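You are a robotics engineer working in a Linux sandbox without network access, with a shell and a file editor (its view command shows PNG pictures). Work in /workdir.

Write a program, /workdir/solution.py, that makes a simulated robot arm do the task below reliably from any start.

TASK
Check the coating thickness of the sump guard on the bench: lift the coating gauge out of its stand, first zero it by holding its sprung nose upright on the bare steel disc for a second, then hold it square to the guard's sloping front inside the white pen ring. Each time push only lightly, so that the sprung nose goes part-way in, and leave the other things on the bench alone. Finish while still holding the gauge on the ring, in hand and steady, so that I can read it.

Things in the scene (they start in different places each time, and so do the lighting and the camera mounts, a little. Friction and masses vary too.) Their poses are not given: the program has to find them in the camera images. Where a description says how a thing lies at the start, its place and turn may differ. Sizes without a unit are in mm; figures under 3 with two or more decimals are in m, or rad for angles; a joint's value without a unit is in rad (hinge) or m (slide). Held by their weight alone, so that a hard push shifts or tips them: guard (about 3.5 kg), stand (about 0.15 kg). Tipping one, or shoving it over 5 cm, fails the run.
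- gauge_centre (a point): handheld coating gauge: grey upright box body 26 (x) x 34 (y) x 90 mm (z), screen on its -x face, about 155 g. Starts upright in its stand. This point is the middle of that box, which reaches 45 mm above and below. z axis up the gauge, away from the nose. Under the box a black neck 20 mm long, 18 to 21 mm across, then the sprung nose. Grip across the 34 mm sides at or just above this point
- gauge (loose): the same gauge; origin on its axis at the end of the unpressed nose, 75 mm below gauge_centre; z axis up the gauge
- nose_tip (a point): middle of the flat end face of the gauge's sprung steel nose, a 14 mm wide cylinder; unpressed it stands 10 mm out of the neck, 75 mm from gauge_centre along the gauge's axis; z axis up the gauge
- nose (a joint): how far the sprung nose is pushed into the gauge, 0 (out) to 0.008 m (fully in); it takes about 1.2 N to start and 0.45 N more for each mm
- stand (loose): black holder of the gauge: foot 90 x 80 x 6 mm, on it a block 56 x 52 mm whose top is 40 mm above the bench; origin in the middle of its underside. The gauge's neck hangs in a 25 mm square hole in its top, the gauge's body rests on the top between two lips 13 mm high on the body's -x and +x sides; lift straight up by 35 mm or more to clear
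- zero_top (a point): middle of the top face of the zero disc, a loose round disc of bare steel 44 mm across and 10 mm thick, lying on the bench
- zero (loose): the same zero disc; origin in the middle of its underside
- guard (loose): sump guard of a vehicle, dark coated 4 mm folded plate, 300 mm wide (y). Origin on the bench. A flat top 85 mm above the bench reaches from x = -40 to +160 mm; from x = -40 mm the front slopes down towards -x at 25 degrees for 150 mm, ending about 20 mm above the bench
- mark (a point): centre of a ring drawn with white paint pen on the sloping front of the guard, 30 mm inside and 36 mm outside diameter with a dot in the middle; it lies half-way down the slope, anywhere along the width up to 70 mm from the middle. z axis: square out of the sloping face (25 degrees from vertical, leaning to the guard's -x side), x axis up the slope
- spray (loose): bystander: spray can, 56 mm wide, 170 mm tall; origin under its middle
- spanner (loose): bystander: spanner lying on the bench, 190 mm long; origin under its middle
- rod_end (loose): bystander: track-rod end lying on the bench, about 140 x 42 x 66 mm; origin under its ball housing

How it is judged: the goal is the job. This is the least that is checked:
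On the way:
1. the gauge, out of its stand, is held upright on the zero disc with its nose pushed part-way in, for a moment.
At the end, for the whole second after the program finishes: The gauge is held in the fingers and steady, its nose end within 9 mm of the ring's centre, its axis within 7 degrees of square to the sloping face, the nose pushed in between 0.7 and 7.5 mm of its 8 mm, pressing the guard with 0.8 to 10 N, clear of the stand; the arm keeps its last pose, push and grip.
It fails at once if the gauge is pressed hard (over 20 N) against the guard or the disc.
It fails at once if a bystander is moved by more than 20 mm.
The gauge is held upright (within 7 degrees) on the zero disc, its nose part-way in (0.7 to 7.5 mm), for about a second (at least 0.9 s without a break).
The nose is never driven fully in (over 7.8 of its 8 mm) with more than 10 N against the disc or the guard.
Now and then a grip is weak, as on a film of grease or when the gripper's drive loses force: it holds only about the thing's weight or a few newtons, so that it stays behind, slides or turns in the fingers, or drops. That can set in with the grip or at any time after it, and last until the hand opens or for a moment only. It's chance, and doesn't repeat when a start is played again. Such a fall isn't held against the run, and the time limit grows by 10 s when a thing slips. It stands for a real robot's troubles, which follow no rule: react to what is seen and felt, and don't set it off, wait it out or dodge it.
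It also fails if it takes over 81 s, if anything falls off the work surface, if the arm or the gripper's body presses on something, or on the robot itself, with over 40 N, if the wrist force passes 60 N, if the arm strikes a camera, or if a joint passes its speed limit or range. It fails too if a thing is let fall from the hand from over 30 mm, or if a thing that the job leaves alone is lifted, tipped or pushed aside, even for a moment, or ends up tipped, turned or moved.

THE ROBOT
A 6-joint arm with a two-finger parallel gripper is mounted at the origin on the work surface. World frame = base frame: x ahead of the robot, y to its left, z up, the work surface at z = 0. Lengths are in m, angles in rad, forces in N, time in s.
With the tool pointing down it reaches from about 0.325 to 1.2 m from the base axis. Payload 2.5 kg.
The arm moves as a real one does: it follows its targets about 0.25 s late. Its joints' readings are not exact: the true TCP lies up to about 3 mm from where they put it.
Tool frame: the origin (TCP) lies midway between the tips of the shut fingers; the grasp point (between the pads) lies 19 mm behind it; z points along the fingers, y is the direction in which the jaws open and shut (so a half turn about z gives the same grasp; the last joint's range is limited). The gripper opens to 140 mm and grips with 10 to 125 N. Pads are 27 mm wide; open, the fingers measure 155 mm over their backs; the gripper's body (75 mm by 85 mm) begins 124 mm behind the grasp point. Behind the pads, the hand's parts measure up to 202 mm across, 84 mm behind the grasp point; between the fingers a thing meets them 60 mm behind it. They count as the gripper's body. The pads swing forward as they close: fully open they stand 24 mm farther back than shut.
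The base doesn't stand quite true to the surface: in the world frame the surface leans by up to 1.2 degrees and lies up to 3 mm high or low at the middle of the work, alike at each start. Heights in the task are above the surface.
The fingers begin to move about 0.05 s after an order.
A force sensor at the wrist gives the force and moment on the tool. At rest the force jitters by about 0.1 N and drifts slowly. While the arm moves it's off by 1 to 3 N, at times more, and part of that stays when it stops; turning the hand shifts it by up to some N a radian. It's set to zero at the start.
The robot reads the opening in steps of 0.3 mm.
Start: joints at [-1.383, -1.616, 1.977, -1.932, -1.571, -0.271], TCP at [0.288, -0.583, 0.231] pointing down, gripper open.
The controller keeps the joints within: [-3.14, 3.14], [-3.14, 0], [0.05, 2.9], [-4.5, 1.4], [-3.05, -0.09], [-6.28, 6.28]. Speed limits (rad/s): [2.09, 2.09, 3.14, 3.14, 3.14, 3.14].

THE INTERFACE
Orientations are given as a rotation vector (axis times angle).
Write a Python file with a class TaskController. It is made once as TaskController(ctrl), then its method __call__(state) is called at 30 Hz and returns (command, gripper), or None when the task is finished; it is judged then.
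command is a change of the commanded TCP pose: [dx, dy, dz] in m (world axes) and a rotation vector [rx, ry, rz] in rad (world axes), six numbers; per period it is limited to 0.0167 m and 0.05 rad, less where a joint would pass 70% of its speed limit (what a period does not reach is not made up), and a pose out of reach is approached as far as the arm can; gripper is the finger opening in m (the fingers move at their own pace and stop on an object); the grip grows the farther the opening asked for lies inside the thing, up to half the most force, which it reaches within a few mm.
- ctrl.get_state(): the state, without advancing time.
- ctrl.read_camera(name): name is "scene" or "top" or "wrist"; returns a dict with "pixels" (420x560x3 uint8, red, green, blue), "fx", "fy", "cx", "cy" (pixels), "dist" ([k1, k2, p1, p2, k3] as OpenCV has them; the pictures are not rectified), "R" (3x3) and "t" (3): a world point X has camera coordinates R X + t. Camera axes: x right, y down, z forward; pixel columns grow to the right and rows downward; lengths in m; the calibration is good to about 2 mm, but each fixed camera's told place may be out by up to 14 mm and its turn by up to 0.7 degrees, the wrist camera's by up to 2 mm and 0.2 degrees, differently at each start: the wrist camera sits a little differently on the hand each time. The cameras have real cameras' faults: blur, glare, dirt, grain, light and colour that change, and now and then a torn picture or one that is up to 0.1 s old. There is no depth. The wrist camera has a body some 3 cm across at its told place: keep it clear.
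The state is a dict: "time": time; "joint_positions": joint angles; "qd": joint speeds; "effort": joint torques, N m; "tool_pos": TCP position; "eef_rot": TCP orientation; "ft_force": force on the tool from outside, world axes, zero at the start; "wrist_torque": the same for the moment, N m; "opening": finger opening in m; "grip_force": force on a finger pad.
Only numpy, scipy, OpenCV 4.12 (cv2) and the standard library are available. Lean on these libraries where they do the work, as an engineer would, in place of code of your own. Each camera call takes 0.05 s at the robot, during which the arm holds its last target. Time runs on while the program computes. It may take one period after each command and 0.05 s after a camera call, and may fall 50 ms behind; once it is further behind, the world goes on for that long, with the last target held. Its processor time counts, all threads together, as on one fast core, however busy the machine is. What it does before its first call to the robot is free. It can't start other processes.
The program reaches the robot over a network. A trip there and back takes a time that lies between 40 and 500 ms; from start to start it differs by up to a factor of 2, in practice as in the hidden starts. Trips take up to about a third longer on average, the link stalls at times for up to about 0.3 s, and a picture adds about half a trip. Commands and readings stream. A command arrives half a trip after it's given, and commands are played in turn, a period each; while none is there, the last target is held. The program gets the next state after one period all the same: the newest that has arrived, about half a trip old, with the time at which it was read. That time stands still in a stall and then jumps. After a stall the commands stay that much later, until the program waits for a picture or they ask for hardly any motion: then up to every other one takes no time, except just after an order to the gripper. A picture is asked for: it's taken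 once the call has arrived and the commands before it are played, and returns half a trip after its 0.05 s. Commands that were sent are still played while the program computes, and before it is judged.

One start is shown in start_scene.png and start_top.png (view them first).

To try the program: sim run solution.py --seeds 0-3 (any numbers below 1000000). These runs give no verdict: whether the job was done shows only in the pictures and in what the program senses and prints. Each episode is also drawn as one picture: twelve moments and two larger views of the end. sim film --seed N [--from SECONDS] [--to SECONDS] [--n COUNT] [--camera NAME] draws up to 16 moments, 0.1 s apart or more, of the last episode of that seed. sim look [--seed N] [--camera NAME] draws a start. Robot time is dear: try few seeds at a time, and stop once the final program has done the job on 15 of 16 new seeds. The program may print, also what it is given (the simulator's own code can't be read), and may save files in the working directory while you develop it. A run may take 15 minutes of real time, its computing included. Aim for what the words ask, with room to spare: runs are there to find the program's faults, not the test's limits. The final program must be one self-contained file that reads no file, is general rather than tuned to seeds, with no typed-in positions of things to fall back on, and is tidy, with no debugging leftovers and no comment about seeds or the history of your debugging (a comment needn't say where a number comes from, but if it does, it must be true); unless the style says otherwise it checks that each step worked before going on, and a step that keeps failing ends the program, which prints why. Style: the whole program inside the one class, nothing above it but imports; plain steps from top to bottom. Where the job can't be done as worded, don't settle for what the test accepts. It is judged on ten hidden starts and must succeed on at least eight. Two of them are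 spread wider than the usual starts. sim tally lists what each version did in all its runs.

View /workdir/start_scene.png

View /workdir/start_top.png

```bash
cd /workdir; ls -la; sim --help; sim run --help; sim look --help; sim film --help; nproc; python3 -V
```

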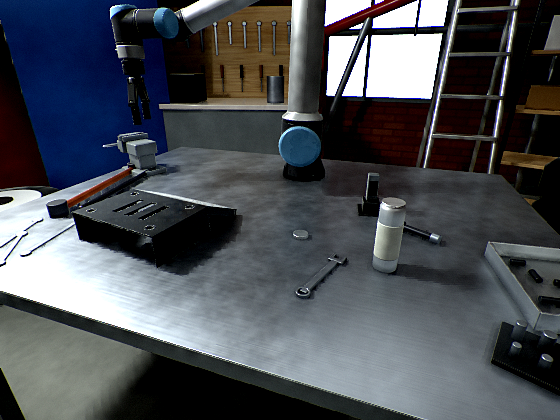

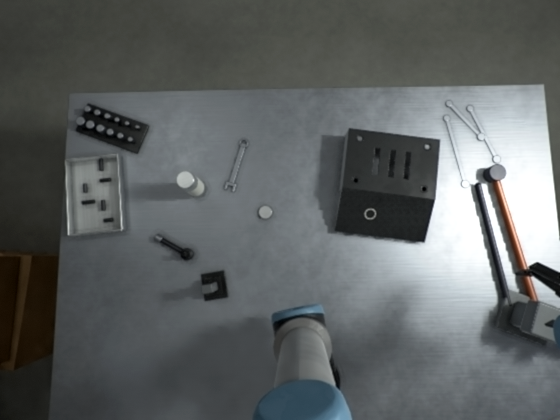

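```text
total 560
drwxr-xr-x  3 agent agent   4096 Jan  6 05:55 .
drwxr-xr-x 23 root  root    4096 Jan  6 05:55 ..
drwxr-xr-x  2 agent agent   4096 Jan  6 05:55 pics
-rw-r--r--  1 agent agent 324168 Jan  1  1970 start_scene.png
-rw-r--r--  1 agent agent 232682 Jan  1  1970 start_top.png
usage: sim [-h] {run,look,film,tally} ...

positional arguments:
  {run,look,film,tally}

options:
  -h, --help            show this help message and exit
usage: sim run [-h] [--seeds SEEDS] [--film] program

positional arguments:
  program

options:
  -h, --help     show this help message and exit
  --seeds SEEDS
  --film
usage: sim look [-h] [--seed SEED] [--camera CAMERA]

options:
  -h, --help       show this help message and exit
  --seed SEED
  --camera CAMERA
usage: sim film [-h] [--seed SEED] [--from START] [--to STOP] [--n N]
                [--camera CAMERA]

options:
  -h, --help       show this help message and exit
  --seed SEED
  --from START
  --to STOP
  --n N
  --camera CAMERA
4
Python 3.13.15
```

```bash
cd /workdir; for s in 0 1 2 3 4 5 6 7; do sim look --seed $s --camera top; done; sim look --seed 0 --camera wrist; ls pics; sim tally
```

```text
picture: /workdir/pics/look_1.png
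picture: /workdir/pics/look_2.png
picture: /workdir/pics/look_3.png
picture: /workdir/pics/look_4.png
picture: /workdir/pics/look_5.png
picture: /workdir/pics/look_6.png
picture: /workdir/pics/look_7.png
picture: /workdir/pics/look_8.png
picture: /workdir/pics/look_9.png
look_1.png
look_2.png
look_3.png
look_4.png
look_5.png
look_6.png
look_7.png
look_8.png
look_9.png
no runs yet
```

```bash
cd /workdir; python3 -c "
import cv2,numpy as np
im=[cv2.imread(f'pics/look_{i}.png') for i in range(1,10)]
print([i.shape for i in im])
cv2.imwrite('m.png',np.vstack([np.hstack(im[i*3:i*3+3]) for i in range(3)]))"
```

View /workdir/m.png

```text
[(420, 560, 3), (420, 560, 3), (420, 560, 3), (420, 560, 3), (420, 560, 3), (420, 560, 3), (420, 560, 3), (420, 560, 3), (420, 560, 3)]
```

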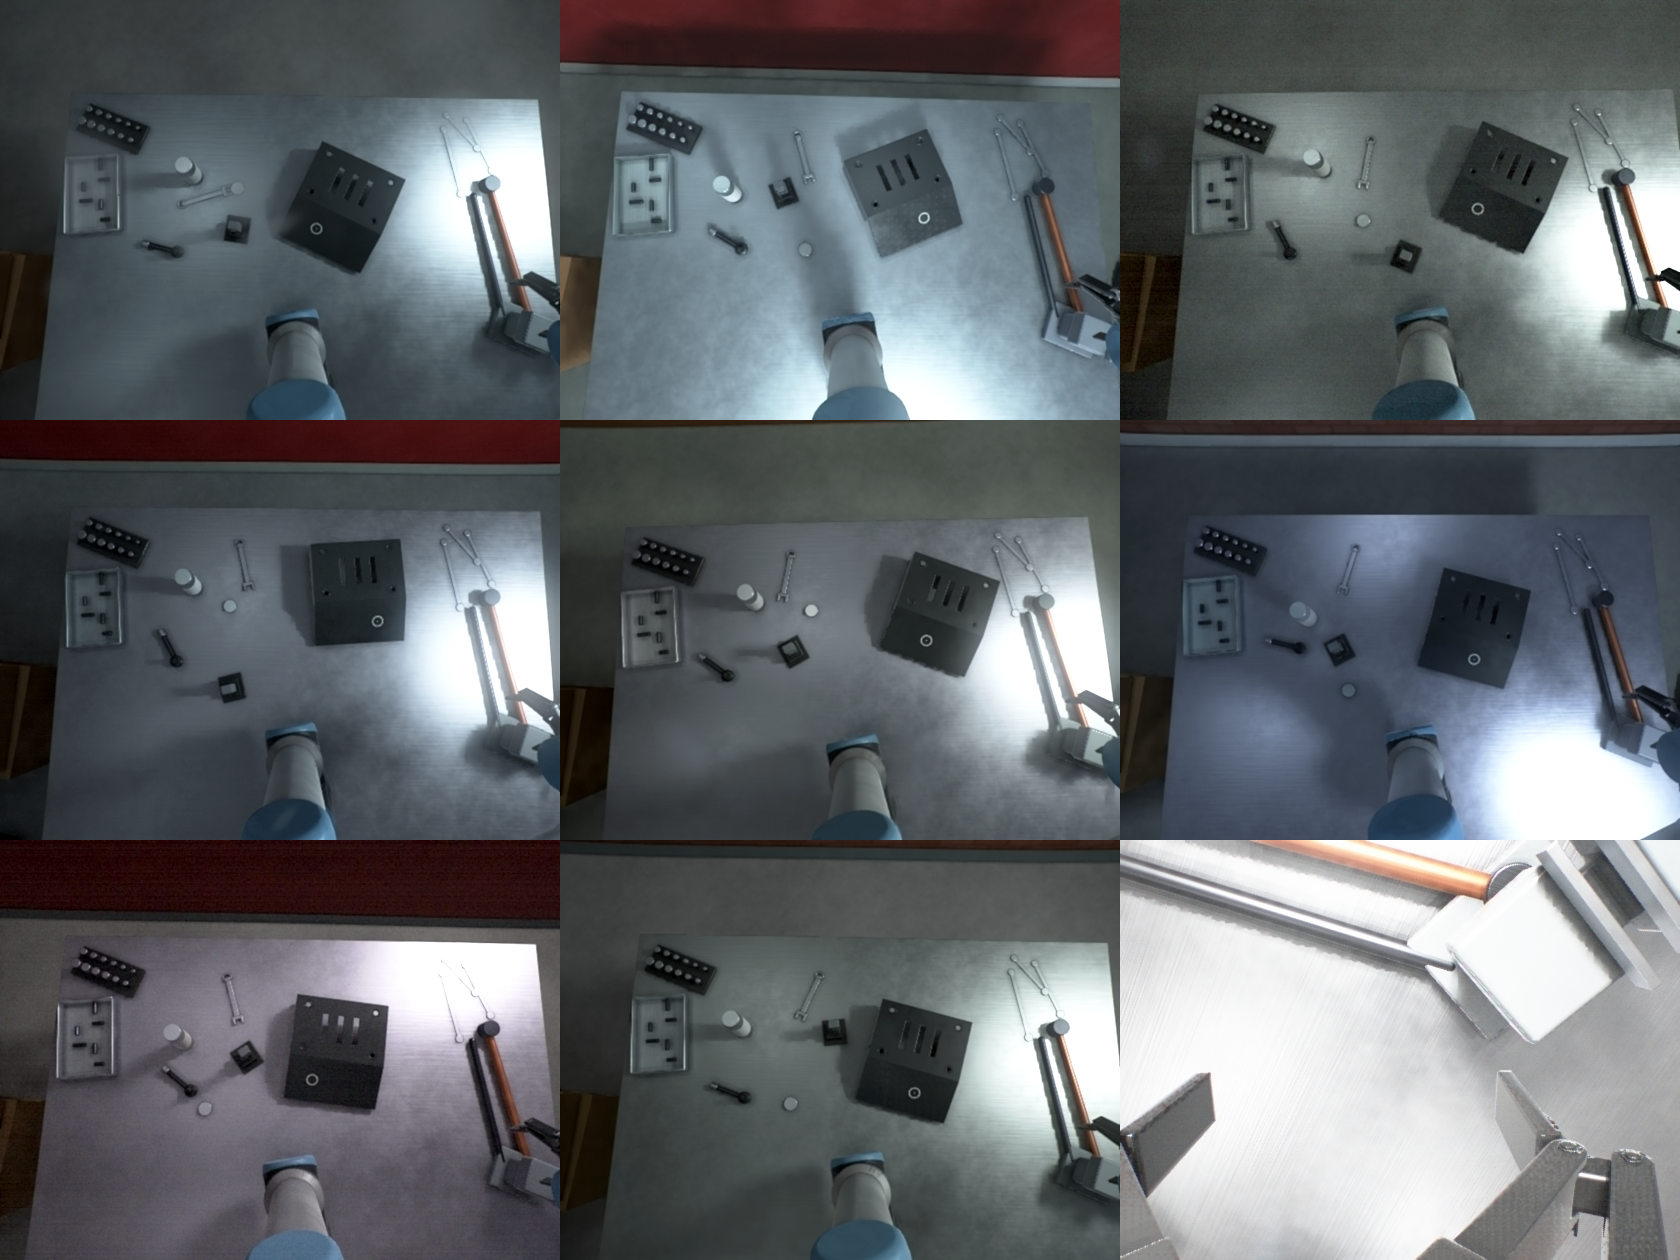

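```bash
cd /workdir; mkdir -p d; cat > p0.py <<'E'
import numpy as np, pickle
from scipy.spatial.transform import Rotation as R
class TaskController:
    def __init__(s,ctrl):
        s.c=ctrl; np.set_printoptions(precision=4,suppress=True)
        st=ctrl.get_state(); print(st)
        out={}
        for n in ('top','scene','wrist'):
            c=ctrl.read_camera(n); out[n]=c
            print(n,{k:v for k,v in c.items() if k!='pixels'}, 'pos',-np.array(c['R']).T@c['t'], ctrl.get_state()['time'])
        Rt=R.from_rotvec(st['eef_rot']).as_matrix(); Rc=np.array(c['R'])
        print(Rt, Rt.T@Rc.T, Rt.T@(-Rc.T@c['t']-st['tool_pos']))
        pickle.dump(out,open('d/p0.pkl','wb'))
    def __call__(s,st): return None
E
sim run p0.py --seeds 0
```

```text
seed 0: ran (2.35 s)
  peaks (forces smoothed over 0.04 s; joint_speed as a share of its limit): {'wrist_N': 0.04, 'joint_speed': 0.0}
  printed:
    {'time': 0.0, 'joint_positions': array([-1.383 , -1.6163,  1.9774, -1.9319, -1.5708, -0.271 ]), 'qd': array([ 0.0005, -0.0001, -0.0002, -0.0011,  0.0007, -0.0003]), 'effort': array([  0.6666, -41.0194, -44.5064,  -4.2388,   0.025 ,   0.0016]), 'tool_pos': array([ 0.2879, -0.5828,  0.2312]), 'eef_rot': array([ 2.6684, -1.6581, -0.    ]), 'ft_force': array([0., 0., 0.]), 'wrist_torque': array([-0.0001, -0.0009,  0.0005]), 'grip_force': 0.0, 'opening': 0.140008}
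    top {'fx': 373.12333333333333, 'fy': 373.12333333333333, 'cx': 279.5, 'cy': 209.5, 'dist': array([-0.05,  0.06,  0.  ,  0.  ,  0.  ]), 'R': array([[ 0.0053, -1.    ,  0.0078],
           [-0.9901, -0.0064, -0.14  ],
           [ 0.14  , -0.007 , -0.9901]]), 't': array([0.0785, 0.5763, 1.2001])} pos [0.4021 0.0905 1.2683] 0.2583
    scene {'fx': 320.55625000000003, 'fy': 320.6525, 'cx': 281.67, 'cy': 203.83875, 'dist': array([-0.0326,  0.0369, -0.0002, -0.0002, -0.0128]), 'R': array([[-0.2784,  0.9604,  0.0087],
           [ 0.3724,  0.1163, -0.9208],
           [-0.8854, -0.253 , -0.39  ]]), 't': array([ 0.0809, -0.147 ,  1.4469])} pos [1.3583 0.3055 0.4283] 0.6
    wrist {'fx': 430.6225, 'fy': 430.6225, 'cx': 276.805, 'cy': 189.98749999999998, 'dist': array([0., 0., 0., 0., 0.]), 'R': array([[-0.897 , -0.4419, -0.0004],
           [-0.4278,  0.8682,  0.2514],
           [-0.1107,  0.2257, -0.9679]]), 't': array([-0.0209,  0.5963,  0.6255])} pos [ 0.3056 -0.6681  0.4555] 0.95
    [[ 0.4429 -0.8966 -0.    ]
     [-0.8966 -0.4429 -0.    ]
     [-0.      0.     -1.    ]] [[-0.001  -0.9679 -0.2514]
     [ 1.     -0.0009 -0.0006]
     [ 0.0004 -0.2514  0.9679]] [ 0.0843  0.0218 -0.2243]
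1 run
```

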